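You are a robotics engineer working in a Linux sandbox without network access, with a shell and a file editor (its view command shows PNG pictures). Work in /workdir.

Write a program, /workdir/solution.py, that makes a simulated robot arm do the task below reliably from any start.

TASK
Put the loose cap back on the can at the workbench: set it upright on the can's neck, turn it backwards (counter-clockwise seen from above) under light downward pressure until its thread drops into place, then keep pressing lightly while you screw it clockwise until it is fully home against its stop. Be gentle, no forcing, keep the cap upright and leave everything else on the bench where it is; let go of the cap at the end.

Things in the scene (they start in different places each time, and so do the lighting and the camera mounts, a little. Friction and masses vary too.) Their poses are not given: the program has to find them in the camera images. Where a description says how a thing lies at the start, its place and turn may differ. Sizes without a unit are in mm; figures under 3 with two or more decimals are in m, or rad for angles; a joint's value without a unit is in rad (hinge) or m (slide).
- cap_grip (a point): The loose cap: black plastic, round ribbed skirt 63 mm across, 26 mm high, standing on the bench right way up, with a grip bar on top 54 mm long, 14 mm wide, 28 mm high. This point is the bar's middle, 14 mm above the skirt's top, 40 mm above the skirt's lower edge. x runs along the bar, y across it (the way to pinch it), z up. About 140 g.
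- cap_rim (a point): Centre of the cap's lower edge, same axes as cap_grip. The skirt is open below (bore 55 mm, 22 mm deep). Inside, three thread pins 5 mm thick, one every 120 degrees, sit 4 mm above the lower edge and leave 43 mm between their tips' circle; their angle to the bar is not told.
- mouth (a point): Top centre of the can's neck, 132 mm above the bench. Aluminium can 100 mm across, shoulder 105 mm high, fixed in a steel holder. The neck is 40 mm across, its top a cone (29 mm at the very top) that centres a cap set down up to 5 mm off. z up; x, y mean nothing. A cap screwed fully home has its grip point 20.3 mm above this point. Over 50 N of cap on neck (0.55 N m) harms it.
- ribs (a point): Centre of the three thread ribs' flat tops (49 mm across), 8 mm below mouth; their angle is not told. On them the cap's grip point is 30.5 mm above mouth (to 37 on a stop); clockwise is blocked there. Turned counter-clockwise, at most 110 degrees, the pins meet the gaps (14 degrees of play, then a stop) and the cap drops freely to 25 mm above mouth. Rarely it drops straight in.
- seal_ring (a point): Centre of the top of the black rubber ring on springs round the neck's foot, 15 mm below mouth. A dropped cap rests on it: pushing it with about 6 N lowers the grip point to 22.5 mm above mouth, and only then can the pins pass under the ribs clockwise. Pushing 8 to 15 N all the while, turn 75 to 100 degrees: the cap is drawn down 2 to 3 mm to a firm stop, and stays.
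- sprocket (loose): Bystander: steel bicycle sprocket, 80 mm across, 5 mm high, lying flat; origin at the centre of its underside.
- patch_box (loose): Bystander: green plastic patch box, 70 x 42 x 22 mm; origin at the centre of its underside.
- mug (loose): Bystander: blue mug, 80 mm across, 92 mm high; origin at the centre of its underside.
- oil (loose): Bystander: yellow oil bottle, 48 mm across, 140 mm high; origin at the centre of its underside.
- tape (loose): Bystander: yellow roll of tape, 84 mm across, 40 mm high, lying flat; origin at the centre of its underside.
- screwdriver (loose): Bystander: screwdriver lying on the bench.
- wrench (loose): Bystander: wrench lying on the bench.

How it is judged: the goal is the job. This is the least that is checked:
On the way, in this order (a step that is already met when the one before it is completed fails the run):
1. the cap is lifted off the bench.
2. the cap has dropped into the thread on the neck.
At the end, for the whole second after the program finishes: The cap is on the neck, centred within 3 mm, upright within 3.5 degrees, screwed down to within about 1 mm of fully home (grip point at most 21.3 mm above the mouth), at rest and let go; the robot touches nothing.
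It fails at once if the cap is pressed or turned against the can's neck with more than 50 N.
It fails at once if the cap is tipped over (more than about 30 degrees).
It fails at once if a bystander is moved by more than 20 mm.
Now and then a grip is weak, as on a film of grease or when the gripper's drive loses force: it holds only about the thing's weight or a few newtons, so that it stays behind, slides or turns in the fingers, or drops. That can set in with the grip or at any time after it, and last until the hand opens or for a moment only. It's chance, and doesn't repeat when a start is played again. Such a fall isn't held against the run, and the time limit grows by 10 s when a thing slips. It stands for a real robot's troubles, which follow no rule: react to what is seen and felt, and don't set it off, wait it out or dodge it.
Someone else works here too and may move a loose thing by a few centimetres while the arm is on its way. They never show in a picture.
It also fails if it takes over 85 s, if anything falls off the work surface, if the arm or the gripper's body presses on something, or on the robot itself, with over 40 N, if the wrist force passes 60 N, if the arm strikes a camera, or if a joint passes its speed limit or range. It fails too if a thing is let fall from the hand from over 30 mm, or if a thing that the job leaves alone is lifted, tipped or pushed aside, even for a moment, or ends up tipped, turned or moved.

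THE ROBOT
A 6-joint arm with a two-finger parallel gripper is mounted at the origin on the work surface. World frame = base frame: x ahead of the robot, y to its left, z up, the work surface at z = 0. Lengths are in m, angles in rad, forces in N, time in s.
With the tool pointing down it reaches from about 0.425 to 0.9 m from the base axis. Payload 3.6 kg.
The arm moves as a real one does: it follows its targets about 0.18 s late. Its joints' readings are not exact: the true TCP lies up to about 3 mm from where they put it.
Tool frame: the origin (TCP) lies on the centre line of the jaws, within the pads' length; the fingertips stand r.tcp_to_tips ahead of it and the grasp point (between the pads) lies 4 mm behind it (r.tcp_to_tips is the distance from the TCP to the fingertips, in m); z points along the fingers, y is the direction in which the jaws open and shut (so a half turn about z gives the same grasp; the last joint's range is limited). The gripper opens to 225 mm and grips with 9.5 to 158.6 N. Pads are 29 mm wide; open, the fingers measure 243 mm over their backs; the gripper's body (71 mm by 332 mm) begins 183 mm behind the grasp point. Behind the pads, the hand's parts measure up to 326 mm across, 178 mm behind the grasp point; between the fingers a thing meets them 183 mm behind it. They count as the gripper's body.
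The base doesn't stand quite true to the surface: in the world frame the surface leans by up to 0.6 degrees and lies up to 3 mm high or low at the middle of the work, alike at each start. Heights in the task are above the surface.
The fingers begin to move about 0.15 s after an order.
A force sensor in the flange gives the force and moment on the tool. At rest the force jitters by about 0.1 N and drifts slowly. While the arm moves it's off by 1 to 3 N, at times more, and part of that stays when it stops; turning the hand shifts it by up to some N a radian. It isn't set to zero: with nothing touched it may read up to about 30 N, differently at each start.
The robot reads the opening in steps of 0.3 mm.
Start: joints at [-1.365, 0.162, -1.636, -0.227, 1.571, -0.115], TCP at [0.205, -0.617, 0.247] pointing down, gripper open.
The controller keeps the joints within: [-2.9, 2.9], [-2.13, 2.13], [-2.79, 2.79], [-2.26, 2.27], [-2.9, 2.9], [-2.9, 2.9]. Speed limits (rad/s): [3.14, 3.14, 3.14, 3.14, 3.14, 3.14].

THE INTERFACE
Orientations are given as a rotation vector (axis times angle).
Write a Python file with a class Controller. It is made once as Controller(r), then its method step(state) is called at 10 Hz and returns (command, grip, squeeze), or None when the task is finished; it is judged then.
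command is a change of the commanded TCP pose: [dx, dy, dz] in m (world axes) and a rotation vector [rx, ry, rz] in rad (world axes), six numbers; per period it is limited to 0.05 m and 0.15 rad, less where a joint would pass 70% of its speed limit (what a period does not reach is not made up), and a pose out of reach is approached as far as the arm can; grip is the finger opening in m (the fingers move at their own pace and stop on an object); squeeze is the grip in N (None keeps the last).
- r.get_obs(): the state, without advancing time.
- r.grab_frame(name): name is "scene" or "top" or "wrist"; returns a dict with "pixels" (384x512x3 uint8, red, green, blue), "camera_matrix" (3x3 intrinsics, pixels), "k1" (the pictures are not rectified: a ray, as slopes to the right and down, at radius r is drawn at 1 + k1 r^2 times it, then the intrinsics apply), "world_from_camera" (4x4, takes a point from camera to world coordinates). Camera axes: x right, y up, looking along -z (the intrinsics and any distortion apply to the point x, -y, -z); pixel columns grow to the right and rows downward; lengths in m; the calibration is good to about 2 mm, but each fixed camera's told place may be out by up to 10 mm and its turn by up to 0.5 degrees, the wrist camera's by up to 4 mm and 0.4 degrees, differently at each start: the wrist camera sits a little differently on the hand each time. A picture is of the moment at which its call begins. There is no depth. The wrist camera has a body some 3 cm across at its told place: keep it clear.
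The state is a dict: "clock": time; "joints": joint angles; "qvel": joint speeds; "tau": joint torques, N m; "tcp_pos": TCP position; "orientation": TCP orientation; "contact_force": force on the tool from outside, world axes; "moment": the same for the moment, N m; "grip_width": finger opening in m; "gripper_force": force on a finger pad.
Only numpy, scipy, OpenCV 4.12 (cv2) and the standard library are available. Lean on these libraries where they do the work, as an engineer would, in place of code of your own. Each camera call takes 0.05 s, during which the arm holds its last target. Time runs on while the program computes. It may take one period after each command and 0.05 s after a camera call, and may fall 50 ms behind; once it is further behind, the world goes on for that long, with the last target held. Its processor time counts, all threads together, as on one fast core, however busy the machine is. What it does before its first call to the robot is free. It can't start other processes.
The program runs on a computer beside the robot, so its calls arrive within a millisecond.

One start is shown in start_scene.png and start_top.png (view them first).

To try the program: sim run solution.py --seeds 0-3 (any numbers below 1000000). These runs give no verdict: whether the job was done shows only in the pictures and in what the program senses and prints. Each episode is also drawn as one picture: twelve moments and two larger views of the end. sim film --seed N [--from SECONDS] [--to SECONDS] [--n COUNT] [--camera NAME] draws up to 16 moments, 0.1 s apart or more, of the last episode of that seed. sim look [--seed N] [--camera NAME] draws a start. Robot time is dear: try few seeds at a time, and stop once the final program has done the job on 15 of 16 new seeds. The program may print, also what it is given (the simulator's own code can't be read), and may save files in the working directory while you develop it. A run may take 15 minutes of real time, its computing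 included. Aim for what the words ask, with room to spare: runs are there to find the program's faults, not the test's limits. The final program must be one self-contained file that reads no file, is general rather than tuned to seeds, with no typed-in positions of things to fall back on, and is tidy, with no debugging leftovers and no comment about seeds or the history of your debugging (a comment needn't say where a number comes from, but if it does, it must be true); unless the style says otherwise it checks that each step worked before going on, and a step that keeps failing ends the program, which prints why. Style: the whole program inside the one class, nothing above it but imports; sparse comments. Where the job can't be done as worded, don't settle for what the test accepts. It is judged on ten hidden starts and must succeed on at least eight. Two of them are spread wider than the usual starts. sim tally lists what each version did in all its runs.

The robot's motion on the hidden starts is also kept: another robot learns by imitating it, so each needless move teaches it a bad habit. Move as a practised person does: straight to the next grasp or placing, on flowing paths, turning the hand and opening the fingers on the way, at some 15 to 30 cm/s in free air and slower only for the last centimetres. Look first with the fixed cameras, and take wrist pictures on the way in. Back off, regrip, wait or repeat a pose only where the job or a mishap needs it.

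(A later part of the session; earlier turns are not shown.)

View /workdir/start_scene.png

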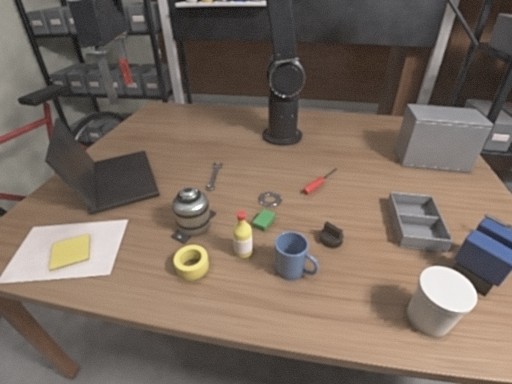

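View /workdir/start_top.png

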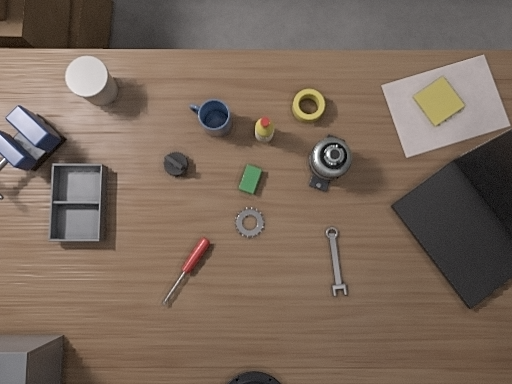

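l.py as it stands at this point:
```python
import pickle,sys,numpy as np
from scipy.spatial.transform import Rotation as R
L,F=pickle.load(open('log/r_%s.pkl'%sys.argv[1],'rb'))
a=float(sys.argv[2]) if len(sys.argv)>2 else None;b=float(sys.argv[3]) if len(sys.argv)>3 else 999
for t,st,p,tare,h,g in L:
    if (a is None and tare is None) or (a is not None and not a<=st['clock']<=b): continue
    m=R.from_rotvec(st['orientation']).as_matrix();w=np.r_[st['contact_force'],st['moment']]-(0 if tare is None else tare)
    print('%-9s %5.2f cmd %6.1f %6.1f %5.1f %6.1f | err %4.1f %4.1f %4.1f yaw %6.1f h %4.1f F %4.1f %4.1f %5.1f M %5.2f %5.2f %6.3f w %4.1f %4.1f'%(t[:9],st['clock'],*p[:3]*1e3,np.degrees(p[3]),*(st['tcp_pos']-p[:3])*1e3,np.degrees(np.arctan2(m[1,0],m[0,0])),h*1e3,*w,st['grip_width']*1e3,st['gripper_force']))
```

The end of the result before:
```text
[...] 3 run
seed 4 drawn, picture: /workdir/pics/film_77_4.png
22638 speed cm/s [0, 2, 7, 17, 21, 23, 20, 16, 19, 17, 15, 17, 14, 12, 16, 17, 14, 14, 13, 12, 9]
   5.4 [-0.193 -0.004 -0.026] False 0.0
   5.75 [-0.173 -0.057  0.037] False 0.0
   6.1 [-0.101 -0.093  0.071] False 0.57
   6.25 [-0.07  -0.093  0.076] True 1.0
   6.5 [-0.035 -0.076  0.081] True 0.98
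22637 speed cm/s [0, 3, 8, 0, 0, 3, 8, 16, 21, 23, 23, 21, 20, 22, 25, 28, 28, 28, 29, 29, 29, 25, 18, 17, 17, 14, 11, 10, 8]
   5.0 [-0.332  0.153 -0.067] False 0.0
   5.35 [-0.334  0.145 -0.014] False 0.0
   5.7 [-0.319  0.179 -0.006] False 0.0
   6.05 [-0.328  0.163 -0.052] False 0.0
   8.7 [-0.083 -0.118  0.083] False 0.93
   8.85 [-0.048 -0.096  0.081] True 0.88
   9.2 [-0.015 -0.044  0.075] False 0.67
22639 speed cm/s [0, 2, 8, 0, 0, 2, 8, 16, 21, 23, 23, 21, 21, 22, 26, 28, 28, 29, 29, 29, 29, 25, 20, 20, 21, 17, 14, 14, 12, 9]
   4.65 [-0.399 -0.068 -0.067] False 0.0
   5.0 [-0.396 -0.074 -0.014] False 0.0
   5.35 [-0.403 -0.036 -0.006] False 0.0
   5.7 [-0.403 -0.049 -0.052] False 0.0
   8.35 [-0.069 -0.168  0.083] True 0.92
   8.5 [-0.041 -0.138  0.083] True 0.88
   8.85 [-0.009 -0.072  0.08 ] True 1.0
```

```bash
cd /workdir && cat out.txt; python3 l.py 22639 3.2 7.2; echo; python3 l.py 22637 3.0 7.2
```

```bash
cd /workdir && python3 l.py 22637 9.5 27
```

```text
seed 4: ran (19.35 s)
  peaks (forces smoothed over 0.04 s; joint_speed as a share of its limit): {'wrist_N': 11.55, 'joint_speed': 0.35}
  printed:
    Firm stop after 95 degrees.
    The cap is home.
    LOG 22638
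seed 102: ran (28.95 s)
  peaks (forces smoothed over 0.04 s; joint_speed as a share of its limit): {'wrist_N': 22.63, 'joint_speed': 0.34}; upsets: ['cap was moved 26 mm at 2.0 s']
  printed:
    The cap is not in the hand; fetching it again.
    Taking a fresh hold of the cap.
    Taking a fresh hold of the cap.
    Taking a fresh hold of the cap.
    Firm stop after 92 degrees.
    The cap is home.
    LOG 22637
seed 23: ran (20.9 s, 0.05 s of it while the program computed)
  peaks (forces smoothed over 0.04 s; joint_speed as a share of its limit): {'wrist_N': 12.46, 'joint_speed': 0.27}; upsets: ['cap was moved 27 mm at 1.6 s']
  printed:
    The cap is not in the hand; fetching it again.
    Firm stop after 88 degrees.
    The cap is home.
    LOG 22639
seed 4 drawn, picture: /workdir/pics/film_77_4.png
seed 23 drawn, picture: /workdir/pics/film_77_23.png
seed 102 drawn, picture: /workdir/pics/film_77_102.png
3 run
pick       3.20 cmd  543.9 -224.8  55.4  -75.0 | err  3.9 -2.4 41.0 yaw  -75.4 h -33.6 F -18.7 12.0  -1.8 M -0.06  0.02  0.488 w 44.0  0.0
pick       3.30 cmd  543.9 -224.8  46.0  -75.0 | err  4.2 -2.5 36.3 yaw  -75.4 h -47.7 F -18.4 10.5  -0.9 M -0.08 -0.02  0.466 w 44.0  0.0
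pick       3.40 cmd  544.8 -225.3  40.1  -76.4 | err  3.1 -1.9 28.5 yaw  -75.4 h -61.4 F -18.2 11.7  -2.1 M -0.06 -0.01  0.484 w 44.0  0.0
pick       3.55 cmd  544.8 -225.3  38.0  -76.5 | err  2.6 -1.6 15.6 yaw  -75.4 h -76.4 F -18.1 10.7  -2.0 M -0.05 -0.01  0.466 w 44.0  0.0
pick       3.65 cmd  544.8 -225.3  38.0  -76.5 | err  2.0 -1.3  8.8 yaw  -75.5 h -83.2 F -18.3 10.5  -1.5 M -0.04 -0.01  0.490 w 44.0  0.0
close      3.75 cmd  544.8 -225.3  38.0  -76.5 | err  1.2 -0.9  4.1 yaw  -76.0 h -87.9 F -18.9 11.0  -2.2 M -0.07 -0.02  0.464 w 44.0  0.0
close      3.85 cmd  544.8 -225.3  38.0  -76.5 | err  0.8 -0.6  2.0 yaw  -76.3 h -90.0 F -17.6 10.7  -1.5 M -0.07 -0.00  0.464 w 44.0  0.0
close      3.95 cmd  544.8 -225.3  38.0  -76.5 | err  0.6 -0.5  1.3 yaw  -76.4 h -90.7 F -18.0 10.9  -1.4 M -0.02 -0.00  0.458 w 41.0  0.0
close      4.05 cmd  544.8 -225.3  38.0  -76.5 | err  0.4 -0.4  0.9 yaw  -76.4 h -91.1 F -17.8 11.3  -0.8 M -0.04 -0.01  0.462 w 29.4  0.0
close      4.15 cmd  544.8 -225.3  38.0  -76.5 | err  0.3 -0.3  0.8 yaw  -76.5 h -91.2 F -17.6 11.3  -0.8 M -0.03 -0.03  0.444 w 16.1  0.0
carry      4.25 cmd  544.8 -225.3  45.0  -76.5 | err  0.3 -0.3 -6.2 yaw  -76.5 h -91.2 F -18.0 11.4  -0.2 M  0.12  0.04  0.476 w 13.9 11.0
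carry      4.35 cmd  544.8 -225.3  59.0  -76.5 | err  0.3 -0.3 -20.2 yaw  -76.5 h -91.2 F -18.0 11.3  -0.3 M  0.15  0.01  0.473 w 13.9 11.0
carry      4.45 cmd  544.8 -225.3  80.0  -76.5 | err -1.8  0.8 -41.0 yaw  -76.5 h -91.0 F -17.7  9.6  -4.3 M -0.17 -0.20  0.442 w 13.9  9.3
carry      4.55 cmd  544.8 -225.3 104.0  -74.8 | err -4.6  2.4 -58.0 yaw  -76.5 h -84.0 F -18.2 11.3  -5.4 M -0.04  0.01  0.460 w 13.9  9.2
pick       4.65 cmd  540.9 -223.1 121.0  -74.8 | err  0.0 -0.2 -58.7 yaw  -76.5 h -67.7 F -17.9 11.5  -3.7 M -0.11 -0.05  0.459 w  6.9  0.0
pick       4.80 cmd  540.4 -222.8 131.0  -76.5 | err  1.6 -1.0 -41.2 yaw  -75.8 h -40.2 F -17.0 11.2  -1.4 M -0.17 -0.13  0.481 w  0.6  0.0
pick       4.90 cmd  540.3 -222.8 134.0  -79.9 | err -0.3  0.1 -29.6 yaw  -75.6 h -25.6 F -18.8 10.3  -1.2 M -0.11 -0.01  0.491 w  3.3  0.0
pick       5.00 cmd  540.2 -222.7 130.0  -81.7 | err -1.4  0.7 -13.3 yaw  -76.0 h -13.3 F -17.2 11.6   0.2 M -0.10 -0.01  0.498 w 15.2  0.0
pick       5.15 cmd  540.3 -222.7 119.0  -81.7 | err -2.2  1.1  6.8 yaw  -78.8 h -4.2 F -18.3 10.7  -1.0 M -0.11 -0.03  0.440 w 35.2  0.0
pick       5.25 cmd  540.3 -222.7 101.0  -79.9 | err -2.2  1.1 25.6 yaw  -80.4 h -3.4 F -17.4 10.5  -2.5 M -0.06 -0.04  0.407 w 42.9  0.0
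pick       5.35 cmd  540.1 -222.5  81.7  -78.3 | err  1.7 -1.2 45.2 yaw  -81.1 h -3.1 F -17.1 10.6   4.1 M -0.13 -0.15  0.391 w 43.8  0.0
pick       5.50 cmd  540.0 -222.5  65.9  -78.0 | err  2.8 -1.7 45.5 yaw  -80.8 h -18.6 F -17.9 11.1  -0.4 M -0.04 -0.00  0.396 w 44.0  0.0
pick       5.60 cmd  540.0 -222.5  53.5  -78.0 | err  3.1 -1.9 44.0 yaw  -79.8 h -32.5 F -17.3 10.3  -1.6 M -0.06 -0.01  0.425 w 44.0  0.0
pick       5.70 cmd  540.0 -222.8  44.7  -78.0 | err  3.0 -1.6 37.2 yaw  -79.0 h -48.1 F -19.0 11.9  -2.1 M -0.05 -0.02  0.428 w 44.0  0.0
pick       5.85 cmd  540.0 -222.8  39.4  -78.0 | err  2.6 -1.3 24.3 yaw  -78.6 h -66.3 F -17.8 11.0  -1.6 M -0.04 -0.00  0.433 w 44.0  0.0
pick       5.95 cmd  540.0 -222.8  38.0  -78.0 | err  2.6 -1.4 17.1 yaw  -78.4 h -74.9 F -19.7 10.6  -0.8 M -0.08 -0.04  0.440 w 44.0  0.0
pick       6.05 cmd  539.9 -222.8  38.0  -78.0 | err  1.7 -0.9  9.1 yaw  -78.2 h -82.9 F -18.6 10.6  -2.0 M -0.04  0.01  0.423 w 44.0  0.0
close      6.15 cmd  539.9 -222.8  38.0  -78.0 | err  1.0 -0.4  4.2 yaw  -78.1 h -87.8 F -17.8 10.5  -1.4 M -0.06 -0.01  0.440 w 44.0  0.0
close      6.25 cmd  539.9 -222.8  38.0  -78.0 | err  0.7 -0.2  2.1 yaw  -78.1 h -89.9 F -17.9 10.7  -1.5 M -0.06 -0.02  0.464 w 44.0  0.0
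close      6.35 cmd  539.9 -222.8  38.0  -78.0 | err  0.5 -0.1  1.3 yaw  -78.0 h -90.7 F -17.4 11.1  -1.4 M -0.05 -0.00  0.425 w 41.0  0.0
close      6.45 cmd  539.9 -222.8  38.0  -78.0 | err  0.4 -0.1  0.9 yaw  -78.0 h -91.1 F -17.8 11.3  -0.8 M -0.00 -0.01  0.438 w 29.4  0.0
close      6.55 cmd  539.9 -222.8  38.0  -78.0 | err  0.3 -0.0  0.7 yaw  -78.0 h -91.3 F -17.8 10.9  -0.9 M -0.04 -0.00  0.431 w 16.1  0.0
carry      6.65 cmd  539.9 -222.8  45.0  -78.0 | err  0.4 -0.0 -6.2 yaw  -78.0 h -91.2 F -18.3 10.8  -0.5 M  0.09  0.07  0.439 w 13.9 11.0
carry      6.75 cmd  539.9 -222.8  59.0  -78.0 | err  0.4 -0.1 -20.2 yaw  -78.0 h -91.2 F -18.1 10.8  -0.6 M  0.09  0.03  0.444 w 13.9 11.0
carry      6.85 cmd  539.9 -222.8  80.0  -78.0 | err -1.7  1.1 -41.0 yaw  -78.0 h -91.0 F -16.8 10.4  -4.1 M -0.19 -0.15  0.448 w 13.9 11.0
carry      6.95 cmd  539.9 -222.8 104.0  -76.3 | err -4.5  2.7 -58.0 yaw  -78.0 h -84.0 F -17.4 11.0  -6.4 M -0.03  0.03  0.438 w 13.9 11.0
carry      7.05 cmd  539.9 -222.8 128.0  -72.8 | err -3.8  2.3 -65.8 yaw  -77.9 h -67.8 F -17.3 11.7  -5.4 M -0.10 -0.01  0.444 w 13.9 11.0
carry      7.15 cmd  539.9 -222.8 151.0  -67.7 | err -3.1  1.9 -68.1 yaw  -76.8 h -47.1 F -17.3 10.1  -4.2 M -0.11 -0.04  0.452 w 13.9 11.0

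pick       3.10 cmd  494.4 -155.0 127.5 -109.5 | err  5.6 -0.5 47.4 yaw -106.4 h 44.8 F 14.2 -10.5  -1.6 M -0.05 -0.18  0.074 w 44.0  0.0
pick       3.20 cmd  494.4 -155.0 104.1 -109.5 | err  4.0  0.2 60.3 yaw -107.3 h 34.5 F 13.9 -9.9   3.1 M  0.03  0.00  0.083 w 44.0  0.0
pick       3.30 cmd  494.4 -154.5  84.3 -108.1 | err  3.3  0.0 61.5 yaw -108.3 h 15.8 F 13.5 -10.2   0.2 M -0.01  0.00  0.067 w 44.0  0.0
pick       3.45 cmd  494.4 -154.5  67.9 -108.0 | err  2.1  0.6 48.7 yaw -109.0 h -13.4 F 13.0 -9.0  -2.2 M  0.00  0.02  0.072 w 44.0  0.0
pick       3.55 cmd  494.4 -154.5  55.1 -108.0 | err  2.5  0.4 45.1 yaw -109.0 h -29.8 F 14.4 -9.7  -2.2 M -0.05 -0.06  0.070 w 44.0  0.0
pick       3.65 cmd  494.1 -154.8  45.8 -108.0 | err  2.7  0.7 37.7 yaw -108.6 h -46.5 F 13.5 -9.5  -3.4 M -0.04 -0.04  0.084 w 44.0  0.0
pick       3.80 cmd  494.1 -154.8  39.9 -108.0 | err  2.2  0.9 24.6 yaw -108.4 h -65.5 F 14.8 -9.3  -1.7 M -0.01 -0.01  0.079 w 44.0  0.0
pick       3.90 cmd  494.1 -154.8  38.0 -108.0 | err  2.3  0.9 17.9 yaw -108.3 h -74.1 F 14.7 -10.7  -2.0 M -0.03 -0.04  0.079 w 44.0  0.0
pick       4.00 cmd  494.1 -154.8  38.0 -108.0 | err  2.2  0.9 10.7 yaw -108.2 h -81.3 F 14.5 -10.6  -2.4 M -0.03 -0.07  0.068 w 44.0  0.0
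close      4.10 cmd  494.1 -154.8  38.0 -108.0 | err  1.6  1.0  5.4 yaw -108.1 h -86.6 F 14.6 -10.7  -2.0 M -0.01 -0.05  0.087 w 44.0  0.0
close      4.20 cmd  494.1 -154.8  38.0 -108.0 | err  1.0  0.7  2.8 yaw -108.0 h -89.2 F 13.8 -9.9  -1.3 M -0.03 -0.04  0.074 w 44.0  0.0
close      4.30 cmd  494.1 -154.8  38.0 -108.0 | err  0.7  0.3  1.6 yaw -108.0 h -90.4 F 13.8 -9.5  -0.7 M  0.00  0.03  0.056 w 41.0  0.0
close      4.40 cmd  494.1 -154.8  38.0 -108.0 | err  0.4 -0.0  1.1 yaw -108.0 h -90.9 F 14.3 -9.9  -0.5 M  0.02  0.03  0.066 w 29.4  0.0
close      4.50 cmd  494.1 -154.8  38.0 -108.0 | err  0.3 -0.2  0.8 yaw -108.0 h -91.2 F 14.1 -10.1  -0.8 M  0.01  0.03  0.075 w 16.1  0.0
carry      4.60 cmd  494.1 -154.8  45.0 -108.0 | err  0.3 -0.3 -6.2 yaw -108.0 h -91.2 F 14.0 -9.6   0.5 M  0.16 -0.01  0.087 w 13.9 11.0
carry      4.70 cmd  494.1 -154.8  59.0 -108.0 | err  0.3 -0.3 -20.2 yaw -108.0 h -91.2 F 14.4 -9.8   0.2 M  0.13 -0.14  0.093 w 13.9 11.0
carry      4.80 cmd  494.1 -154.8  80.0 -108.0 | err -2.5  0.9 -40.9 yaw -108.0 h -90.9 F 14.2 -10.2  -6.2 M -0.01 -0.00  0.069 w 13.9  6.9
carry      4.90 cmd  494.1 -154.8 104.0 -106.3 | err -4.7  2.0 -57.3 yaw -108.0 h -83.3 F 13.9 -9.5  -4.2 M -0.03 -0.05  0.099 w 13.9  6.8
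pick       5.00 cmd  490.0 -153.2 121.0 -106.3 | err  0.1  0.1 -58.4 yaw -107.9 h -67.4 F 13.9 -10.4  -3.7 M -0.05 -0.09  0.075 w  6.4  0.0
pick       5.15 cmd  489.4 -153.0 131.0 -108.0 | err  1.7 -0.7 -41.1 yaw -106.8 h -40.1 F 14.9 -9.9  -0.5 M -0.10 -0.18  0.071 w  0.6  0.0
pick       5.25 cmd  489.4 -153.0 134.0 -111.4 | err -0.3  0.3 -29.5 yaw -106.6 h -25.5 F 14.9 -11.0  -2.8 M -0.06 -0.10  0.079 w  3.3  0.0
pick       5.35 cmd  489.5 -152.8 130.0 -113.2 | err -1.9  0.7 -13.2 yaw -107.0 h -13.2 F 14.3 -10.1  -0.8 M -0.08 -0.10  0.098 w 15.2  0.0
pick       5.50 cmd  489.6 -152.8 119.0 -113.2 | err -2.7  0.9  6.8 yaw -109.8 h -4.2 F 13.9 -9.6  -1.6 M -0.08 -0.12  0.084 w 35.2  0.0
pick       5.60 cmd  489.6 -152.8 101.0 -111.4 | err -2.8  0.9 25.5 yaw -111.6 h -3.5 F 14.1 -11.2  -1.5 M -0.06 -0.16  0.054 w 42.9  0.0
pick       5.70 cmd  489.3 -152.6  81.7 -109.1 | err  1.8 -1.4 44.9 yaw -112.4 h -3.4 F 15.2 -10.1   4.5 M -0.12 -0.19  0.082 w 43.8  0.0
pick       5.85 cmd  489.3 -152.6  65.9 -108.0 | err  2.8 -1.9 44.8 yaw -112.0 h -19.3 F 13.1 -9.4  -0.2 M -0.01 -0.01  0.069 w 44.0  0.0
pick       5.95 cmd  489.2 -152.5  53.5 -108.0 | err  3.1 -2.0 43.3 yaw -110.7 h -33.2 F 14.8 -10.4  -0.8 M -0.02 -0.06  0.064 w 44.0  0.0
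pick       6.05 cmd  489.4 -153.0  44.7 -108.0 | err  2.8 -1.5 36.5 yaw -109.4 h -48.8 F 15.2 -9.3  -2.5 M -0.04 -0.05  0.094 w 44.0  0.0
pick       6.20 cmd  489.4 -153.0  39.4 -108.0 | err  2.4 -1.2 23.6 yaw -108.6 h -67.0 F 13.8 -10.4  -1.3 M -0.01 -0.01  0.069 w 44.0  0.0
pick       6.30 cmd  489.4 -153.0  38.0 -108.0 | err  2.6 -1.4 16.8 yaw -108.4 h -75.2 F 12.8 -10.1  -2.0 M -0.03 -0.05  0.076 w 44.0  0.0
pick       6.40 cmd  489.3 -153.0  38.0 -108.0 | err  2.4 -1.3  9.8 yaw -108.3 h -82.2 F 13.8 -9.6  -2.9 M -0.04 -0.04  0.088 w 44.0  0.0
close      6.50 cmd  489.3 -153.0  38.0 -108.0 | err  1.5 -0.9  4.9 yaw -108.2 h -87.1 F 14.1 -10.5  -2.3 M -0.03 -0.02  0.068 w 44.0  0.0
close      6.60 cmd  489.3 -153.0  38.0 -108.0 | err  0.9 -0.6  2.5 yaw -108.1 h -89.5 F 14.3 -10.5  -1.8 M -0.01 -0.03  0.068 w 44.0  0.0
close      6.70 cmd  489.3 -153.0  38.0 -108.0 | err  0.6 -0.4  1.5 yaw -108.1 h -90.5 F 13.8 -9.8  -1.0 M  0.02  0.03  0.071 w 41.0  0.0
close      6.80 cmd  489.3 -153.0  38.0 -108.0 | err  0.4 -0.3  1.0 yaw -108.0 h -91.0 F 13.6 -9.8  -0.8 M  0.01  0.04  0.072 w 29.4  0.0
close      6.90 cmd  489.3 -153.0  38.0 -108.0 | err  0.3 -0.3  0.8 yaw -108.0 h -91.2 F 13.6 -9.9  -0.7 M  0.02  0.04  0.072 w 16.1  0.0
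carry      7.00 cmd  489.3 -153.0  45.0 -108.0 | err  0.3 -0.3 -6.2 yaw -108.0 h -91.2 F 13.4 -10.1   0.2 M  0.03  0.11  0.054 w 13.9 11.0
carry      7.10 cmd  489.3 -153.0  59.0 -108.0 | err  0.3 -0.4 -20.2 yaw -108.0 h -91.2 F 14.3 -10.0  -0.3 M  0.10 -0.17  0.096 w 13.9 11.0
carry      7.20 cmd  489.3 -153.0  80.0 -108.0 | err -2.6  0.8 -40.9 yaw -108.0 h -90.9 F 13.6 -10.3  -6.3 M -0.00  0.01  0.075 w 13.9 11.0
```

```text
carry      9.55 cmd  446.9  209.3 173.0   -2.3 | err  2.2 -8.6 13.6 yaw   -2.3 h 56.6 F 13.6 -10.2  -2.3 M  0.06  0.02 -0.069 w 13.9 11.0
carry      9.65 cmd  446.9  209.3 173.0   -2.3 | err  0.8 -3.7  7.2 yaw   -2.3 h 50.2 F 14.1 -10.2  -2.4 M  0.04  0.02 -0.075 w 13.9 11.0
zero_sens  9.75 cmd  446.9  209.3 172.4   -2.3 | err  0.2 -1.5  3.6 yaw   -2.3 h 46.0 F 13.9 -10.4  -3.3 M -0.03  0.01 -0.079 w 13.9 11.0
zero_sens  9.85 cmd  446.9  209.3 171.8   -2.3 | err  0.1 -0.7  2.5 yaw   -2.3 h 44.3 F 13.7 -10.9  -2.4 M -0.04 -0.03 -0.080 w 13.9 11.0
zero_sens  9.95 cmd  446.9  209.3 171.2   -2.3 | err  0.2 -0.4  2.4 yaw   -2.3 h 43.6 F 13.4 -11.1  -1.1 M -0.11  0.08 -0.055 w 13.9 11.0
bear_down 10.05 cmd  446.9  209.3 170.4   -2.3 | err  0.3 -0.2  2.7 yaw   -2.3 h 43.1 F  0.4  0.9  -0.7 M  0.25 -0.16 -0.010 w 13.9 11.0
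bear_down 10.15 cmd  446.9  209.4 169.6   -2.3 | err  0.2 -0.2  2.7 yaw   -2.3 h 42.3 F  0.8  1.6  -0.7 M  0.62 -0.26 -0.013 w 13.9 11.0
bear_down 10.25 cmd  446.9  209.4 170.0   -2.3 | err  0.5 -0.1  2.0 yaw   -2.3 h 42.0 F -0.5 -0.6   5.6 M -0.06  0.18  0.004 w 13.9 11.0
bear_down 10.35 cmd  446.9  209.3 169.9   -2.3 | err  0.9 -0.0  1.8 yaw   -2.3 h 41.7 F  0.1 -2.4   7.2 M -0.70 -0.17 -0.013 w 13.9 11.0
bear_down 10.45 cmd  447.0  209.2 169.8   -2.3 | err  1.0  0.1  1.9 yaw   -2.3 h 41.6 F  0.7 -2.6   7.4 M -0.86 -0.34 -0.023 w 13.9 11.0
bear_down 10.55 cmd  447.0  209.1 169.7   -2.3 | err  1.0  0.2  1.9 yaw   -2.3 h 41.6 F  0.8 -2.9   7.7 M -0.92 -0.37 -0.046 w 13.9 11.0
release   10.65 cmd  447.0  209.1 169.7   -2.3 | err  1.1  0.2  1.9 yaw   -2.3 h 41.6 F  0.5 -3.4   8.6 M -1.04 -0.25 -0.031 w 13.9 11.0
release   10.75 cmd  447.0  209.1 169.7   -2.3 | err  1.1  0.2  1.8 yaw   -2.3 h 41.5 F  0.4 -3.2   8.9 M -1.14 -0.16 -0.016 w 13.9 11.0
release   10.85 cmd  447.0  209.1 169.7   -2.3 | err  0.6  0.1  1.3 yaw   -2.3 h 40.9 F  0.0 -1.0  -0.2 M -0.29  0.10  0.004 w 16.9  0.1
shift     10.95 cmd  447.8  209.8 163.2   -2.3 | err -0.6 -0.6  7.1 yaw   -2.3 h 40.3 F  0.3 -1.1   0.1 M -0.36 -0.00  0.013 w 27.1  0.2
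shift     11.05 cmd  447.8  209.8 160.5   -2.3 | err -0.9 -0.7  9.1 yaw   -2.3 h 39.6 F -0.1 -1.2   2.4 M -0.54  0.09 -0.011 w 29.6  0.4
shift     11.15 cmd  447.8  209.8 160.5   -2.3 | err -0.6 -0.6  5.9 yaw   -2.3 h 36.4 F  0.7 -1.0   1.7 M -0.48  0.03 -0.011 w 29.9  0.4
shift     11.25 cmd  447.8  209.8 160.5   -2.3 | err -0.4 -0.6  2.6 yaw   -2.3 h 33.1 F  0.0 -1.4   0.2 M -0.50  0.04  0.016 w 29.9  0.4
close     11.35 cmd  447.8  209.8 160.5   -2.3 | err -0.2 -0.5  1.1 yaw   -2.3 h 31.6 F  0.4 -1.4   0.9 M -0.49  0.09 -0.009 w 29.9  0.4
close     11.45 cmd  447.8  209.8 160.5   -2.3 | err -0.0 -0.5  0.7 yaw   -2.3 h 31.2 F -0.1 -1.4   0.9 M -0.44  0.11 -0.027 w 29.9  0.3
close     11.55 cmd  447.8  209.8 160.5   -2.3 | err  0.1 -0.4  0.6 yaw   -2.3 h 31.1 F  0.1 -1.7   1.2 M -0.53  0.12 -0.019 w 27.1  0.4
close     11.65 cmd  447.8  209.8 160.5   -2.3 | err  0.3 -0.8  0.7 yaw   -2.3 h 31.2 F -1.0 -6.6   5.1 M -2.28  0.42  0.034 w 15.5  2.8
bear_down 11.75 cmd  447.7  209.4 160.3   -2.3 | err  0.6 -0.6  0.9 yaw   -2.3 h 31.2 F -1.8 -6.5   7.6 M -2.29  0.86  0.081 w 13.9 11.0
bear_down 11.85 cmd  447.5  209.0 160.2   -2.3 | err  0.7 -0.3  1.0 yaw   -2.3 h 31.2 F -2.0 -6.4   7.3 M -2.32  0.92  0.083 w 13.9 11.0
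bear_down 11.95 cmd  447.4  208.7 160.0   -2.3 | err  0.9  0.1  1.2 yaw   -2.3 h 31.2 F -2.6 -6.6   6.6 M -2.37  1.12  0.099 w 13.9 11.0
turn_back 12.05 cmd  447.2  208.3 160.3   -0.9 | err  1.1  0.4  0.8 yaw   -2.3 h 31.1 F -2.0 -7.0  10.9 M -2.41  0.87  0.122 w 13.9 11.0
turn_back 12.15 cmd  447.1  207.9 160.5    2.0 | err  1.2  0.8  0.5 yaw   -2.3 h 31.0 F -1.5 -7.5  12.8 M -2.47  0.71  0.129 w 13.9 11.0
turn_back 12.25 cmd  447.2  207.7 160.6    5.7 | err  1.2  1.0  0.4 yaw   -1.8 h 31.0 F  1.2 -4.8  10.4 M -1.54 -0.33 -0.157 w 13.9 11.0
turn_back 12.35 cmd  447.2  207.4 160.6    9.4 | err  1.0  1.2  0.3 yaw    0.2 h 30.9 F  2.0 -6.6   9.5 M -1.99 -0.58 -0.373 w 14.4 11.2
turn_back 12.45 cmd  447.3  207.1 160.7    5.8 | err  0.8  1.5  0.1 yaw    3.1 h 30.7 F  1.2 -6.1   9.1 M -2.06 -0.22 -0.402 w 15.5 11.5
turn_back 12.55 cmd  447.3  206.8 160.7    2.3 | err  0.7  1.8 -0.1 yaw    6.1 h 30.6 F  0.3 -6.8   9.4 M -2.10 -0.07 -0.430 w 16.6 11.9
turn_back 12.65 cmd  447.3  206.5 160.8   -1.3 | err  0.6  2.0 -0.2 yaw    6.4 h 30.6 F  0.7 -5.6   9.7 M -2.02 -0.26 -0.400 w 16.6 11.8
turn_back 12.75 cmd  447.4  206.2 160.8   -4.9 | err  0.6  2.3 -0.2 yaw    4.3 h 30.6 F  1.6 -7.0   8.6 M -2.00 -0.37 -0.199 w 16.1 10.5
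bear_down 12.85 cmd  447.5  205.9 160.5   -4.9 | err  0.5  2.4  0.2 yaw    1.2 h 30.6 F  2.9 -4.9   5.7 M -1.56 -1.06 -0.162 w 15.0 10.6
bear_down 12.95 cmd  447.4  205.7 160.4   -4.9 | err  0.7  2.4  0.2 yaw   -1.9 h 30.6 F -1.7 -4.4   7.7 M -1.43  0.74  0.163 w 14.1 11.0
turn_back 13.05 cmd  447.4  205.5 160.7   -3.5 | err  0.6  2.3 -0.4 yaw   -3.5 h 30.4 F  0.1 -4.9  11.1 M -1.66  0.01  0.293 w 14.4 11.2
turn_back 13.15 cmd  447.5  205.3 160.8   -0.6 | err  0.5  2.3 -0.6 yaw   -4.1 h 30.2 F  1.1 -4.3  11.1 M -1.36 -0.22  0.327 w 14.4 11.2
turn_back 13.25 cmd  447.5  205.3 160.9    3.1 | err  0.5  2.2 -0.7 yaw   -4.0 h 30.2 F  0.8 -2.7   9.8 M -0.82 -0.33  0.287 w 14.4 11.2
turn_back 13.35 cmd  447.6  205.3 160.8    6.8 | err  0.4  2.1 -0.6 yaw   -2.1 h 30.2 F  3.3  0.4   6.3 M  0.47 -1.14 -0.118 w 14.4 11.1
turn_back 13.45 cmd  447.7  205.3 160.7    3.8 | err  0.4  2.0 -0.5 yaw    0.7 h 30.2 F  3.1 -1.7   5.5 M -0.21 -0.74 -0.369 w 14.7 11.3
turn_back 13.55 cmd  447.7  205.3 160.7    0.7 | err  0.4  1.9 -0.5 yaw    3.7 h 30.2 F  1.1 -1.3   5.3 M -0.27 -0.49 -0.411 w 15.5 11.7
turn_back 13.65 cmd  447.7  205.3 160.6   -2.3 | err  0.4  1.9 -0.5 yaw    4.0 h 30.2 F  1.5 -0.8   5.8 M -0.24 -0.47 -0.382 w 15.5 11.6
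turn_back 13.75 cmd  447.7  205.3 160.6   -5.4 | err  0.4  1.9 -0.5 yaw    2.5 h 30.2 F -0.8 -1.6   6.5 M -0.43  0.35 -0.197 w 15.0 10.8
bear_down 13.85 cmd  447.7  205.3 160.3   -5.4 | err  0.4  1.9 -0.1 yaw   -0.1 h 30.1 F -1.2 -1.5   4.3 M -0.29  0.32 -0.091 w 14.4 10.9
bear_down 13.95 cmd  447.7  205.3 160.3   -5.4 | err  0.2  1.8 -0.3 yaw   -2.8 h 29.9 F -0.5 -2.0   8.1 M -0.51  0.47  0.210 w 14.4 11.2
turn_back 14.05 cmd  447.6  205.2 160.5   -6.6 | err  0.2  1.9 -0.6 yaw   -4.2 h 29.9 F  0.1 -3.2   9.5 M -0.96  0.09  0.322 w 14.7 11.3
turn_back 14.15 cmd  447.7  205.1 160.5   -7.9 | err  0.2  2.0 -0.7 yaw   -4.8 h 29.9 F  1.2 -3.1   9.5 M -0.98 -0.20  0.357 w 14.7 11.3
turn_back 14.25 cmd  447.7  205.0 160.6   -9.1 | err  0.1  2.1 -0.7 yaw   -5.6 h 29.9 F  1.2 -2.9   9.5 M -1.01 -0.23  0.380 w 15.0 11.4
turn_back 14.35 cmd  447.7  204.9 160.6  -10.3 | err  0.1  2.2 -0.7 yaw   -6.7 h 29.9 F  0.9 -3.6   9.1 M -1.10 -0.24  0.393 w 15.5 11.7
bear_down 14.45 cmd  447.7  204.8 160.3  -10.3 | err  0.1  2.1 -0.5 yaw   -7.9 h 29.8 F  0.6 -2.5   7.0 M -0.67  0.05  0.428 w 15.8 11.8
bear_down 14.55 cmd  447.7  204.8 160.2  -10.3 | err  0.2  2.0 -0.4 yaw   -9.0 h 29.8 F -0.0 -1.6   7.0 M -0.51  0.14  0.413 w 16.3 12.0
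bear_down 14.65 cmd  447.7  204.8 160.1  -10.3 | err  0.2  1.9 -0.2 yaw   -9.6 h 29.9 F  0.3 -1.3   7.2 M -0.36  0.08  0.442 w 16.6 12.1
release   14.75 cmd  447.7  204.8 160.1   -9.8 | err  0.3  1.9 -0.3 yaw   -9.8 h 29.8 F  1.8 -1.0   8.8 M -0.22 -0.71  0.425 w 16.6 12.0
release   14.85 cmd  447.7  204.8 160.1   -9.8 | err  0.2  1.9 -0.4 yaw   -9.9 h 29.7 F  3.0 -1.8  10.0 M -0.39 -0.92  0.424 w 16.6 12.0
release   14.95 cmd  447.7  204.8 160.1   -9.8 | err -0.3  1.7 -0.9 yaw   -9.9 h 29.2 F -0.0 -1.7  -0.8 M -0.29  0.02  0.014 w 19.7  0.1
shift     15.05 cmd  447.8  209.2 167.1  -11.5 | err -0.9 -3.3 -8.5 yaw   -9.9 h 28.6 F  0.4 -0.6   0.2 M -0.20  0.08  0.006 w 28.3  0.0
shift     15.15 cmd  447.8  209.8 170.5  -14.1 | err -0.7 -4.3 -11.9 yaw  -10.0 h 28.6 F -0.9  0.2  -1.8 M -0.17  0.20  0.005 w 29.9  0.0
shift     15.25 cmd  447.8  209.8 170.5  -15.6 | err -2.2 -4.7 -10.8 yaw  -10.7 h 29.7 F -1.1 -1.2  -2.3 M -0.23  0.16  0.003 w 29.9  0.0
shift     15.35 cmd  447.8  209.8 170.5  -15.8 | err -1.7 -4.3 -6.8 yaw  -12.7 h 33.7 F -0.5 -1.3   1.5 M -0.21  0.01 -0.003 w 29.9  0.0
shift     15.45 cmd  447.8  209.8 163.7  -15.8 | err -1.2 -3.8  2.4 yaw  -14.4 h 36.1 F -0.3 -1.2   0.0 M -0.22  0.06  0.007 w 29.9  0.0
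shift     15.55 cmd  447.8  209.8 160.5  -15.8 | err -0.9 -2.9  6.9 yaw  -15.3 h 37.4 F  0.5 -1.0   1.6 M -0.19 -0.09  0.007 w 29.9  0.0
shift     15.65 cmd  447.8  209.8 160.5  -15.8 | err -0.3 -1.9  7.5 yaw  -15.7 h 38.0 F -1.3 -1.0  -1.8 M -0.44  0.35  0.017 w 29.9  0.3
shift     15.75 cmd  447.8  209.8 160.5  -15.8 | err  2.8 -0.5  8.2 yaw  -15.8 h 38.7 F  0.7 -1.6   2.0 M -0.65  0.08  0.035 w 29.9  0.6
shift     15.85 cmd  447.8  209.8 160.5  -15.8 | err  2.1 -0.4  5.3 yaw  -15.8 h 35.8 F  0.4 -2.2   0.4 M -0.60  0.03  0.026 w 29.9  0.5
shift     15.95 cmd  447.8  209.8 160.5  -15.8 | err  1.2 -0.3  3.2 yaw  -15.8 h 33.7 F  0.3 -1.7   1.6 M -0.67  0.01  0.031 w 29.9  0.6
close     16.05 cmd  447.8  209.8 160.5  -15.8 | err  0.7 -0.3  2.0 yaw  -15.8 h 32.5 F  0.4 -1.8   1.5 M -0.67  0.00  0.028 w 29.9  0.6
close     16.15 cmd  447.8  209.8 160.5  -15.8 | err  0.4 -0.3  1.3 yaw  -15.8 h 31.8 F  0.4 -2.0   1.3 M -0.65 -0.02  0.049 w 29.9  0.6
close     16.25 cmd  447.8  209.8 160.5  -15.8 | err  0.2 -0.4  0.9 yaw  -15.8 h 31.4 F -2.6 -7.2   5.5 M -2.47  0.94  0.072 w 27.1  3.1
close     16.35 cmd  447.8  209.8 160.5  -15.8 | err  0.4 -0.3  1.0 yaw  -15.8 h 31.5 F -0.6 -6.5   8.3 M -2.28  0.47  0.220 w 19.4 10.1
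close     16.45 cmd  447.8  209.8 160.5  -15.8 | err  0.5 -0.3  1.1 yaw  -15.8 h 31.6 F -1.3 -8.3   9.9 M -2.92  0.66  0.262 w 19.4 10.7
close     16.55 cmd  447.8  209.8 160.5  -15.8 | err  0.5 -0.3  1.1 yaw  -15.8 h 31.6 F -1.4 -8.6  10.4 M -3.09  0.66  0.293 w 19.7 11.0
close     16.65 cmd  447.8  209.8 160.5  -15.8 | err  0.5 -0.3  1.1 yaw  -15.8 h 31.6 F -1.5 -8.6  10.4 M -3.12  0.68  0.311 w 19.7 11.0
close     16.75 cmd  447.8  209.8 160.5  -15.8 | err  0.5 -0.3  1.1 yaw  -15.8 h 31.6 F -1.3 -8.7  10.5 M -3.10  0.66  0.307 w 19.7 11.0
close     16.85 cmd  447.8  209.8 160.5  -15.8 | err  0.5 -0.3  1.1 yaw  -15.8 h 31.6 F -1.3 -8.8  10.3 M -3.13  0.67  0.295 w 19.7 11.0
close     16.95 cmd  447.8  209.8 160.5  -15.8 | err  0.5 -0.3  1.1 yaw  -15.8 h 31.6 F -1.5 -8.9  10.4 M -3.13  0.69  0.289 w 19.7 11.0
close     17.05 cmd  447.8  209.8 160.5  -15.8 | err  0.4 -0.1  1.1 yaw  -15.8 h 31.6 F  0.6 -1.9  -1.0 M -0.49 -0.07  0.022 w 22.4  0.3
close     17.15 cmd  447.8  209.8 160.5  -15.8 | err  0.4  0.0  1.1 yaw  -15.8 h 31.6 F  0.5 -1.2   0.4 M -0.35 -0.04  0.011 w 29.1  0.2
close     17.25 cmd  447.8  209.8 160.5  -15.8 | err  0.4 -0.0  1.0 yaw  -15.8 h 31.5 F  0.4 -0.9   0.4 M -0.34 -0.06  0.021 w 29.9  0.2
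close     17.35 cmd  447.8  209.8 160.5  -15.8 | err  0.3 -0.0  0.9 yaw  -15.8 h 31.4 F  0.0 -1.5   0.1 M -0.42  0.04  0.011 w 29.9  0.2
close     17.45 cmd  447.8  209.8 160.5  -15.8 | err -0.1 -0.2  0.3 yaw  -15.8 h 30.8 F -1.0 -1.9   1.4 M -0.81  0.41  0.016 w 27.1  0.9
close     17.55 cmd  447.8  209.8 160.5  -15.8 | err -0.0 -0.2  0.3 yaw  -15.8 h 30.8 F -0.7 -3.6  10.7 M -1.53  0.21  0.196 w 18.8 10.0
close     17.65 cmd  447.8  209.8 160.5  -15.8 | err  0.0 -0.1  0.4 yaw  -15.8 h 30.9 F  1.0 -4.8  10.5 M -1.80 -0.03  0.203 w 18.3 10.1
close     17.75 cmd  447.8  209.8 160.5  -15.8 | err  0.1 -0.1  0.4 yaw  -15.8 h 30.9 F  1.7 -4.9  10.9 M -1.88 -0.23  0.243 w 18.3 10.6
close     17.85 cmd  447.8  209.8 160.5  -15.8 | err  0.1 -0.2  0.4 yaw  -15.8 h 30.9 F  1.8 -5.1  11.5 M -1.88 -0.25  0.239 w 18.3 10.7
close     17.95 cmd  447.8  209.8 160.5  -15.8 | err  0.2 -0.1  0.5 yaw  -15.8 h 31.0 F  1.8 -4.9  11.6 M -1.86 -0.36  0.262 w 18.3 10.6
release   18.05 cmd  447.8  209.8 160.5  -15.8 | err  0.2 -0.1  0.5 yaw  -15.8 h 31.0 F  1.5 -5.2  11.6 M -1.89 -0.30  0.235 w 18.3 10.7
release   18.15 cmd  447.8  209.8 160.5  -15.8 | err  0.2 -0.1  0.5 yaw  -15.8 h 31.0 F  1.9 -5.1  12.0 M -1.83 -0.41  0.258 w 18.3 10.7
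release   18.25 cmd  447.8  209.8 160.5  -15.8 | err -0.0 -0.1  0.3 yaw  -15.8 h 30.8 F -0.1 -2.9   0.2 M -0.54  0.03  0.005 w 21.3  0.1
shift     18.35 cmd  447.8  209.8 167.3  -17.5 | err  0.0 -0.1 -6.5 yaw  -15.8 h 30.8 F  0.0 -0.6   0.6 M -0.23  0.04  0.005 w 28.8  0.0
shift     18.45 cmd  447.8  209.8 170.5  -20.9 | err  0.0 -0.1 -9.7 yaw  -15.9 h 30.8 F  0.3 -0.9   0.4 M -0.22  0.06 -0.006 w 29.9  0.0
shift     18.55 cmd  447.8  209.8 170.5  -23.7 | err -2.7 -0.9 -11.2 yaw  -17.0 h 29.3 F -0.1 -1.2  -3.4 M -0.22  0.05  0.023 w 29.9  0.0
shift     18.65 cmd  447.8  209.8 170.5  -25.3 | err -3.6 -1.1 -9.2 yaw  -19.2 h 31.3 F  0.1  0.2   1.1 M -0.20  0.03  0.013 w 29.9  0.0
shift     18.75 cmd  447.8  209.8 170.5  -25.6 | err -3.4 -1.1 -7.4 yaw  -21.8 h 33.1 F -0.1 -0.1   0.1 M -0.19  0.02  0.018 w 29.9  0.0
shift     18.85 cmd  447.8  209.8 170.5  -25.6 | err -3.4 -1.1 -6.8 yaw  -23.8 h 33.7 F -0.1 -0.2   0.0 M -0.21  0.04  0.010 w 29.9  0.0
shift     18.95 cmd  447.8  209.8 170.5  -25.6 | err -2.8 -0.9 -5.2 yaw  -24.9 h 35.3 F  0.2 -1.3  -0.5 M -0.21  0.03  0.026 w 29.9  0.0
shift     19.05 cmd  447.8  209.8 163.7  -25.6 | err -1.6 -0.6  3.9 yaw  -25.4 h 37.6 F  0.3 -0.3   0.1 M -0.21  0.02  0.029 w 29.9  0.0
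shift     19.15 cmd  447.8  209.8 160.5  -25.6 | err -1.1 -0.4  8.1 yaw  -25.5 h 38.6 F  0.0 -0.7  -1.4 M -0.18  0.07  0.018 w 29.9  0.0
shift     19.25 cmd  447.8  209.8 160.5  -25.6 | err  0.6  0.1  9.2 yaw  -25.6 h 39.7 F -0.3 -1.3   0.8 M -0.30  0.05  0.004 w 29.9  0.0
shift     19.35 cmd  447.8  209.8 160.5  -25.6 | err  2.6  0.7  8.6 yaw  -25.6 h 39.1 F  0.2 -1.4   0.2 M -0.25  0.05  0.021 w 29.9  0.0
shift     19.45 cmd  447.8  209.8 160.5  -25.6 | err  1.6  0.4  5.2 yaw  -25.6 h 35.7 F  0.1 -0.3  -0.0 M -0.21  0.11  0.019 w 29.9  0.0
shift     19.55 cmd  447.8  209.8 160.5  -25.6 | err  0.9  0.2  3.1 yaw  -25.6 h 33.6 F  0.3 -0.5   0.2 M -0.20  0.08  0.024 w 29.9  0.0
close     19.65 cmd  447.8  209.8 160.5  -25.6 | err  0.5  0.1  1.9 yaw  -25.6 h 32.4 F  0.3 -0.5   0.1 M -0.21  0.08  0.031 w 29.9  0.0
close     19.75 cmd  447.8  209.8 160.5  -25.6 | err  0.3 -0.0  1.2 yaw  -25.6 h 31.7 F -0.1 -0.4   0.2 M -0.21  0.07  0.027 w 29.9  0.0
close     19.85 cmd  447.8  209.8 160.5  -25.6 | err  0.1 -0.1  0.9 yaw  -25.6 h 31.4 F -0.5 -1.1   1.0 M -0.46  0.32  0.032 w 27.1  0.4
close     19.95 cmd  447.8  209.8 160.5  -25.6 | err  0.0 -0.1  0.7 yaw  -25.6 h 31.2 F -0.1  1.0   0.4 M  0.22 -0.11  0.064 w 15.5  2.3
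bear_down 20.05 cmd  447.8  209.8 160.0  -25.6 | err  0.1 -0.0  1.3 yaw  -25.6 h 31.3 F -0.3  0.3   1.9 M  0.12  0.19  0.031 w 14.4 10.8
bear_down 20.15 cmd  447.8  209.8 159.7  -25.6 | err  0.2 -0.0  1.5 yaw  -25.6 h 31.3 F -0.3  0.1   1.8 M  0.09  0.14  0.027 w 14.4 10.8
bear_down 20.25 cmd  447.8  209.8 159.5  -25.6 | err  0.2  0.0  1.6 yaw  -25.6 h 31.2 F -0.4  0.6   3.0 M  0.20  0.26  0.019 w 14.4 10.8
bear_down 20.35 cmd  447.8  209.8 159.4  -25.6 | err  0.3  0.1  1.4 yaw  -25.6 h 30.8 F -0.4  0.9   4.9 M  0.31  0.24  0.013 w 14.4 10.9
bear_down 20.45 cmd  447.8  209.8 159.3  -25.6 | err  0.4  0.1  1.3 yaw  -25.6 h 30.6 F -1.0  1.0   6.1 M  0.36  0.33  0.015 w 14.4 10.9
bear_down 20.55 cmd  447.8  209.8 158.7  -25.6 | err  0.5  0.0  1.8 yaw  -25.6 h 30.5 F -1.3  1.3   6.7 M  0.59  0.49  0.018 w 14.4 10.9
bear_down 20.65 cmd  447.7  209.8 158.1  -25.6 | err  0.6  0.0  2.2 yaw  -25.6 h 30.3 F -1.6  1.5   7.6 M  0.62  0.60  0.019 w 14.4 10.9
bear_down 20.75 cmd  447.7  210.0 157.6  -25.6 | err  0.8 -0.0  2.6 yaw  -25.6 h 30.1 F -0.7  3.2   7.0 M  1.12  0.31  0.017 w 14.4 11.0
turn_back 20.85 cmd  447.6  210.2 158.1  -24.2 | err  1.0 -0.2  1.7 yaw  -25.6 h 29.8 F -1.8  4.0   8.9 M  1.41  0.64  0.061 w 14.4 11.0
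turn_back 20.95 cmd  447.6  210.4 158.1  -21.3 | err  1.1 -0.1  1.4 yaw  -25.6 h 29.5 F -1.2  4.4   8.5 M  1.51  0.40  0.067 w 14.4 11.0
turn_back 21.05 cmd  447.5  210.5 158.0  -17.6 | err  0.9 -0.1  1.2 yaw  -25.2 h 29.2 F -1.5  3.6   4.9 M  1.38  0.42  0.003 w 14.4 10.9
turn_back 21.15 cmd  447.4  210.6 158.0  -13.9 | err  0.8 -0.1  1.1 yaw  -23.2 h 29.1 F -2.4  3.3   5.4 M  0.87  0.84  0.003 w 14.1 10.9
turn_back 21.25 cmd  447.3  210.6 157.9  -10.1 | err  0.6 -0.1  1.0 yaw  -20.3 h 28.9 F -2.1 -2.7   4.0 M -0.50  0.69 -0.071 w 13.9 11.0
turn_back 21.35 cmd  447.3  210.5 157.8   -6.4 | err  0.6 -0.1  1.0 yaw  -16.8 h 28.7 F -2.0 -2.5   3.6 M -0.82  0.61 -0.064 w 13.9 11.0
turn_back 21.45 cmd  447.3  210.8 157.8   -2.7 | err  0.6 -0.2  1.0 yaw  -13.2 h 28.7 F -0.7  5.0   5.4 M  1.89  0.21 -0.240 w 14.1 11.0
turn_back 21.55 cmd  447.2  211.0 157.7   -5.9 | err  0.5 -0.2  1.0 yaw   -9.5 h 28.7 F -0.6  4.7   4.0 M  1.48  0.40 -0.348 w 14.7 11.3
turn_back 21.65 cmd  447.1  211.1 157.6   -9.2 | err  0.5 -0.3  1.1 yaw   -6.3 h 28.7 F -1.1  3.4   3.9 M  1.29  0.65 -0.365 w 15.8 11.6
turn_back 21.75 cmd  447.0  211.3 157.6  -12.4 | err  0.5 -0.3  1.1 yaw   -5.9 h 28.7 F -1.4  3.5   6.1 M  1.33  0.59 -0.382 w 16.1 11.5
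turn_back 21.85 cmd  447.0  211.4 157.5  -15.7 | err  0.2 -0.3  0.8 yaw   -7.5 h 28.3 F -1.9  2.9   4.5 M  0.89  0.65 -0.175 w 15.2 10.7
bear_down 21.95 cmd  446.9  211.5 157.2  -15.7 | err -0.0 -0.4  1.0 yaw  -10.3 h 28.1 F -1.2  1.6   4.3 M  0.64  0.53 -0.114 w 14.4 10.9
bear_down 22.05 cmd  446.9  211.5 156.9  -15.7 | err  0.2 -0.2  1.4 yaw  -13.1 h 28.3 F  0.2  1.7   2.5 M  0.47  0.11  0.058 w 14.1 11.0
bear_down 22.15 cmd  446.9  211.5 156.7  -15.7 | err  0.3 -0.1  1.5 yaw  -14.6 h 28.2 F -0.1  1.2   3.7 M  0.49  0.03  0.085 w 14.1 11.0
bear_down 22.25 cmd  446.9  211.5 156.5  -15.7 | err  0.0 -0.1  1.1 yaw  -15.3 h 27.6 F  0.3  1.4   3.3 M  0.64 -0.17  0.076 w 13.9 11.0
bear_down 22.35 cmd  446.9  211.5 155.9  -15.7 | err  0.0 -0.1  1.5 yaw  -15.5 h 27.4 F  0.2  1.6   3.9 M  0.71 -0.13  0.095 w 13.9 11.0
bear_down 22.45 cmd  447.0  211.6 155.3  -15.7 | err  0.0 -0.1  1.9 yaw  -15.6 h 27.1 F -0.1  1.9   4.5 M  0.75 -0.08  0.095 w 13.9 11.0
bear_down 22.55 cmd  447.0  211.6 154.7  -15.7 | err  0.0 -0.2  2.1 yaw  -15.6 h 26.7 F  0.1  1.8   4.8 M  0.72 -0.04  0.110 w 13.9 11.0
bear_down 22.65 cmd  446.9  211.7 154.1  -15.7 | err  0.0 -0.1  2.1 yaw  -15.7 h 26.2 F -0.5  2.2   5.3 M  0.73  0.12  0.076 w 13.9 11.0
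bear_down 22.75 cmd  446.9  211.7 153.5  -15.7 | err  0.1 -0.2  2.2 yaw  -15.7 h 25.7 F -0.9  2.0   6.3 M  0.68  0.27  0.089 w 13.9 11.0
bear_down 22.85 cmd  446.9  211.8 152.9  -15.7 | err  0.1 -0.1  2.2 yaw  -15.7 h 25.1 F -1.9  1.8   6.5 M  0.68  0.46  0.090 w 13.9 11.0
bear_down 22.95 cmd  446.8  211.8 152.5  -15.7 | err  0.1 -0.1  2.0 yaw  -15.7 h 24.5 F -1.9  2.0   7.2 M  0.65  0.65  0.080 w 13.9 11.0
bear_down 23.05 cmd  446.8  211.9 152.1  -15.7 | err  0.2 -0.2  1.9 yaw  -15.7 h 24.0 F -2.3  1.7   8.0 M  0.60  0.79  0.082 w 13.9 11.0
bear_down 23.15 cmd  446.7  212.0 151.7  -15.7 | err  0.3 -0.1  1.8 yaw  -15.7 h 23.5 F -2.7  1.3   8.2 M  0.52  0.82  0.063 w 13.9 11.0
screw     23.25 cmd  446.6  212.0 151.5  -15.7 | err  0.3 -0.1  1.6 yaw  -15.7 h 23.1 F -2.6  1.2   8.9 M  0.43  0.85  0.085 w 13.9 11.0
screw     23.35 cmd  446.5  212.0 151.2  -15.7 | err  0.3 -0.1  1.6 yaw  -15.7 h 22.8 F -2.8  1.2   9.0 M  0.46  1.03  0.068 w 13.9 11.0
screw     23.45 cmd  446.4  212.1 151.0  -17.1 | err  0.4 -0.1  1.5 yaw  -15.7 h 22.5 F -3.2  0.9   9.6 M  0.40  1.07  0.051 w 13.9 11.0
screw     23.55 cmd  446.2  212.2 151.1  -20.0 | err  0.4 -0.1  1.0 yaw  -15.8 h 22.1 F -3.9  1.2  10.4 M  0.55  1.31  0.081 w 13.9 11.0
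screw     23.65 cmd  446.1  212.3 150.5  -24.3 | err  0.5 -0.1  1.5 yaw  -16.6 h 22.1 F -2.6  3.7   8.8 M  1.26  0.81  0.135 w 13.9 11.0
screw     23.75 cmd  446.0  212.5 150.1  -28.6 | err  0.7 -0.2  1.9 yaw  -18.6 h 22.1 F -2.5  4.3   8.5 M  1.59  0.56  0.189 w 13.9 11.1
screw     23.85 cmd  446.0  212.8 150.0  -32.9 | err  0.8 -0.2  2.1 yaw  -21.8 h 22.1 F -2.1  3.8   9.4 M  1.57  0.34  0.191 w 14.1 11.2
screw     23.95 cmd  445.9  212.9 149.6  -37.2 | err  0.7 -0.2  2.0 yaw  -25.8 h 21.7 F -2.1  2.5   9.1 M  1.24  0.82  0.178 w 13.9 11.0
screw     24.05 cmd  445.7  213.1 149.3  -41.5 | err  0.6 -0.2  1.8 yaw  -29.9 h 21.1 F -3.3  2.3   9.1 M  1.19  0.93  0.192 w 13.9 11.0
screw     24.15 cmd  445.6  213.3 149.5  -45.8 | err  0.6 -0.2  1.3 yaw  -34.2 h 20.8 F -3.7  4.3  10.3 M  1.29  1.12  0.201 w 13.9 11.0
screw     24.25 cmd  445.5  213.5 149.5  -50.1 | err  0.7 -0.2  1.1 yaw  -38.4 h 20.6 F -2.6  4.6  10.8 M  1.44  0.88  0.191 w 13.9 11.0
screw     24.35 cmd  445.4  213.6 148.9  -54.4 | err  0.6 -0.2  1.6 yaw  -42.7 h 20.5 F -1.7  4.6   8.7 M  1.34  0.54  0.220 w 13.9 11.0
screw     24.45 cmd  445.3  213.8 148.8  -58.7 | err  0.6 -0.2  1.8 yaw  -47.0 h 20.5 F -1.3  5.0   9.8 M  1.45  0.56  0.205 w 13.9 11.0
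screw     24.55 cmd  445.3  214.0 148.3  -63.0 | err  0.6 -0.2  2.1 yaw  -51.3 h 20.4 F -1.5  4.1   8.7 M  1.47  0.38  0.207 w 13.9 11.0
screw     24.65 cmd  445.2  214.2 148.0  -67.2 | err  0.8 -0.2  2.3 yaw  -55.6 h 20.3 F -0.8  4.4   8.8 M  1.36  0.16  0.213 w 13.9 11.0
screw     24.75 cmd  445.2  214.4 147.8  -71.5 | err  0.7 -0.1  2.1 yaw  -59.9 h 19.9 F -0.5  4.5   9.6 M  1.35  0.19  0.221 w 13.9 11.0
screw     24.85 cmd  445.2  214.6 147.5  -75.8 | err  0.8 -0.1  2.1 yaw  -64.2 h 19.6 F -0.2  5.1   9.4 M  1.76 -0.03  0.228 w 13.9 11.0
screw     24.95 cmd  445.3  214.8 147.2  -80.1 | err  0.9 -0.1  2.3 yaw  -68.5 h 19.5 F -0.2  5.1   9.4 M  1.59 -0.36  0.227 w 13.9 11.0
screw     25.05 cmd  445.3  215.1 146.9  -84.2 | err  0.9 -0.1  2.5 yaw  -72.8 h 19.3 F  0.3  5.4   8.9 M  1.75 -0.45  0.238 w 13.9 11.0
screw     25.15 cmd  445.4  215.3 146.6  -87.7 | err  0.9 -0.2  2.5 yaw  -77.1 h 19.1 F  1.7  6.2   9.3 M  1.75 -0.60  0.269 w 13.9 11.0
screw     25.25 cmd  445.5  215.6 146.3  -90.6 | err  1.0 -0.2  2.6 yaw  -81.2 h 18.9 F  2.2  5.9   9.0 M  1.78 -0.81  0.275 w 13.9 11.0
screw     25.35 cmd  445.7  215.8 146.0  -93.1 | err  1.0 -0.1  2.7 yaw  -85.0 h 18.7 F  2.2  6.3   9.2 M  1.73 -0.92  0.256 w 13.9 11.0
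screw     25.45 cmd  445.7  216.0 146.2  -95.3 | err  1.1 -0.1  2.2 yaw  -88.3 h 18.4 F  1.1  5.7  11.2 M  1.60 -0.50  0.308 w 13.9 11.0
screw     25.55 cmd  445.7  216.1 146.4  -97.3 | err  1.3  0.0  1.9 yaw  -91.1 h 18.3 F -0.4  1.7  16.0 M  0.64  0.07  0.366 w 14.1 11.0
screw     25.65 cmd  445.7  216.1 146.6  -99.2 | err  1.4  0.2  1.7 yaw  -93.6 h 18.2 F  0.8  0.7  16.6 M  0.12 -0.24  0.387 w 14.1 11.0
screw     25.75 cmd  445.7  216.1 146.7 -101.0 | err  1.4  0.2  1.6 yaw  -95.8 h 18.2 F  1.4  0.8  16.5 M  0.02 -0.42  0.402 w 14.1 11.0
screw     25.85 cmd  445.7  216.1 146.8 -102.6 | err  1.4  0.2  1.5 yaw  -97.8 h 18.3 F  0.8 -0.2  16.6 M  0.01 -0.43  0.372 w 14.1 11.0
screw     25.95 cmd  445.7  216.1 146.9 -104.1 | err  1.4  0.2  1.3 yaw  -99.7 h 18.2 F  0.9  1.2  16.5 M  0.07 -0.45  0.376 w 14.1 11.0
screw     26.05 cmd  445.8  216.1 147.0 -105.5 | err  1.3  0.2  1.2 yaw -101.4 h 18.3 F  1.3  1.3  16.9 M  0.18 -0.74  0.399 w 14.1 11.0
screw     26.15 cmd  446.0  216.2 147.1 -106.9 | err  1.1  0.2  1.1 yaw -103.0 h 18.2 F  4.3  2.1  15.8 M  0.48 -1.56  0.417 w 14.1 11.1
screw     26.25 cmd  446.4  216.3 147.2 -108.3 | err  0.8  0.1  1.1 yaw -104.5 h 18.3 F  6.4  2.7  14.6 M  0.76 -2.38  0.418 w 14.1 11.1
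screw     26.35 cmd  446.9  216.4 147.2 -109.7 | err  0.3 -0.1  1.1 yaw -105.9 h 18.3 F  9.8  3.6  14.0 M  1.12 -3.20  0.428 w 14.1 11.1
screw     26.45 cmd  447.3  216.6 147.2 -111.0 | err -0.2 -0.3  1.1 yaw -107.3 h 18.3 F 11.2  5.1  13.6 M  1.49 -3.97  0.427 w 14.1 11.1
screw     26.55 cmd  447.8  216.7 147.6 -109.6 | err -0.6 -0.5  0.4 yaw -108.7 h 18.0 F 10.3  2.4  19.7 M  0.79 -3.45  0.426 w 14.4 11.1
release   26.65 cmd  447.8  216.7 147.6 -109.8 | err -0.7 -0.8 -0.1 yaw -109.8 h 17.5 F  8.5  1.4  19.9 M  0.30 -3.01  0.417 w 15.0 11.1
release   26.75 cmd  447.8  216.7 147.6 -109.8 | err -0.8 -1.0 -0.5 yaw -110.0 h 17.1 F  8.2  1.5  21.0 M  0.09 -2.86  0.408 w 15.0 11.1
release   26.85 cmd  447.8  216.7 147.6 -109.8 | err -1.1 -1.2 -1.2 yaw -110.0 h 16.4 F  0.0  1.9   0.1 M  0.02  0.02  0.143 w 17.7  0.0
shift     26.95 cmd  447.8  211.3 154.6 -110.0 | err -1.2  4.2 -8.7 yaw -110.0 h 15.9 F  0.2  0.5   0.1 M -0.16  0.05  0.137 w 27.7  0.0
```

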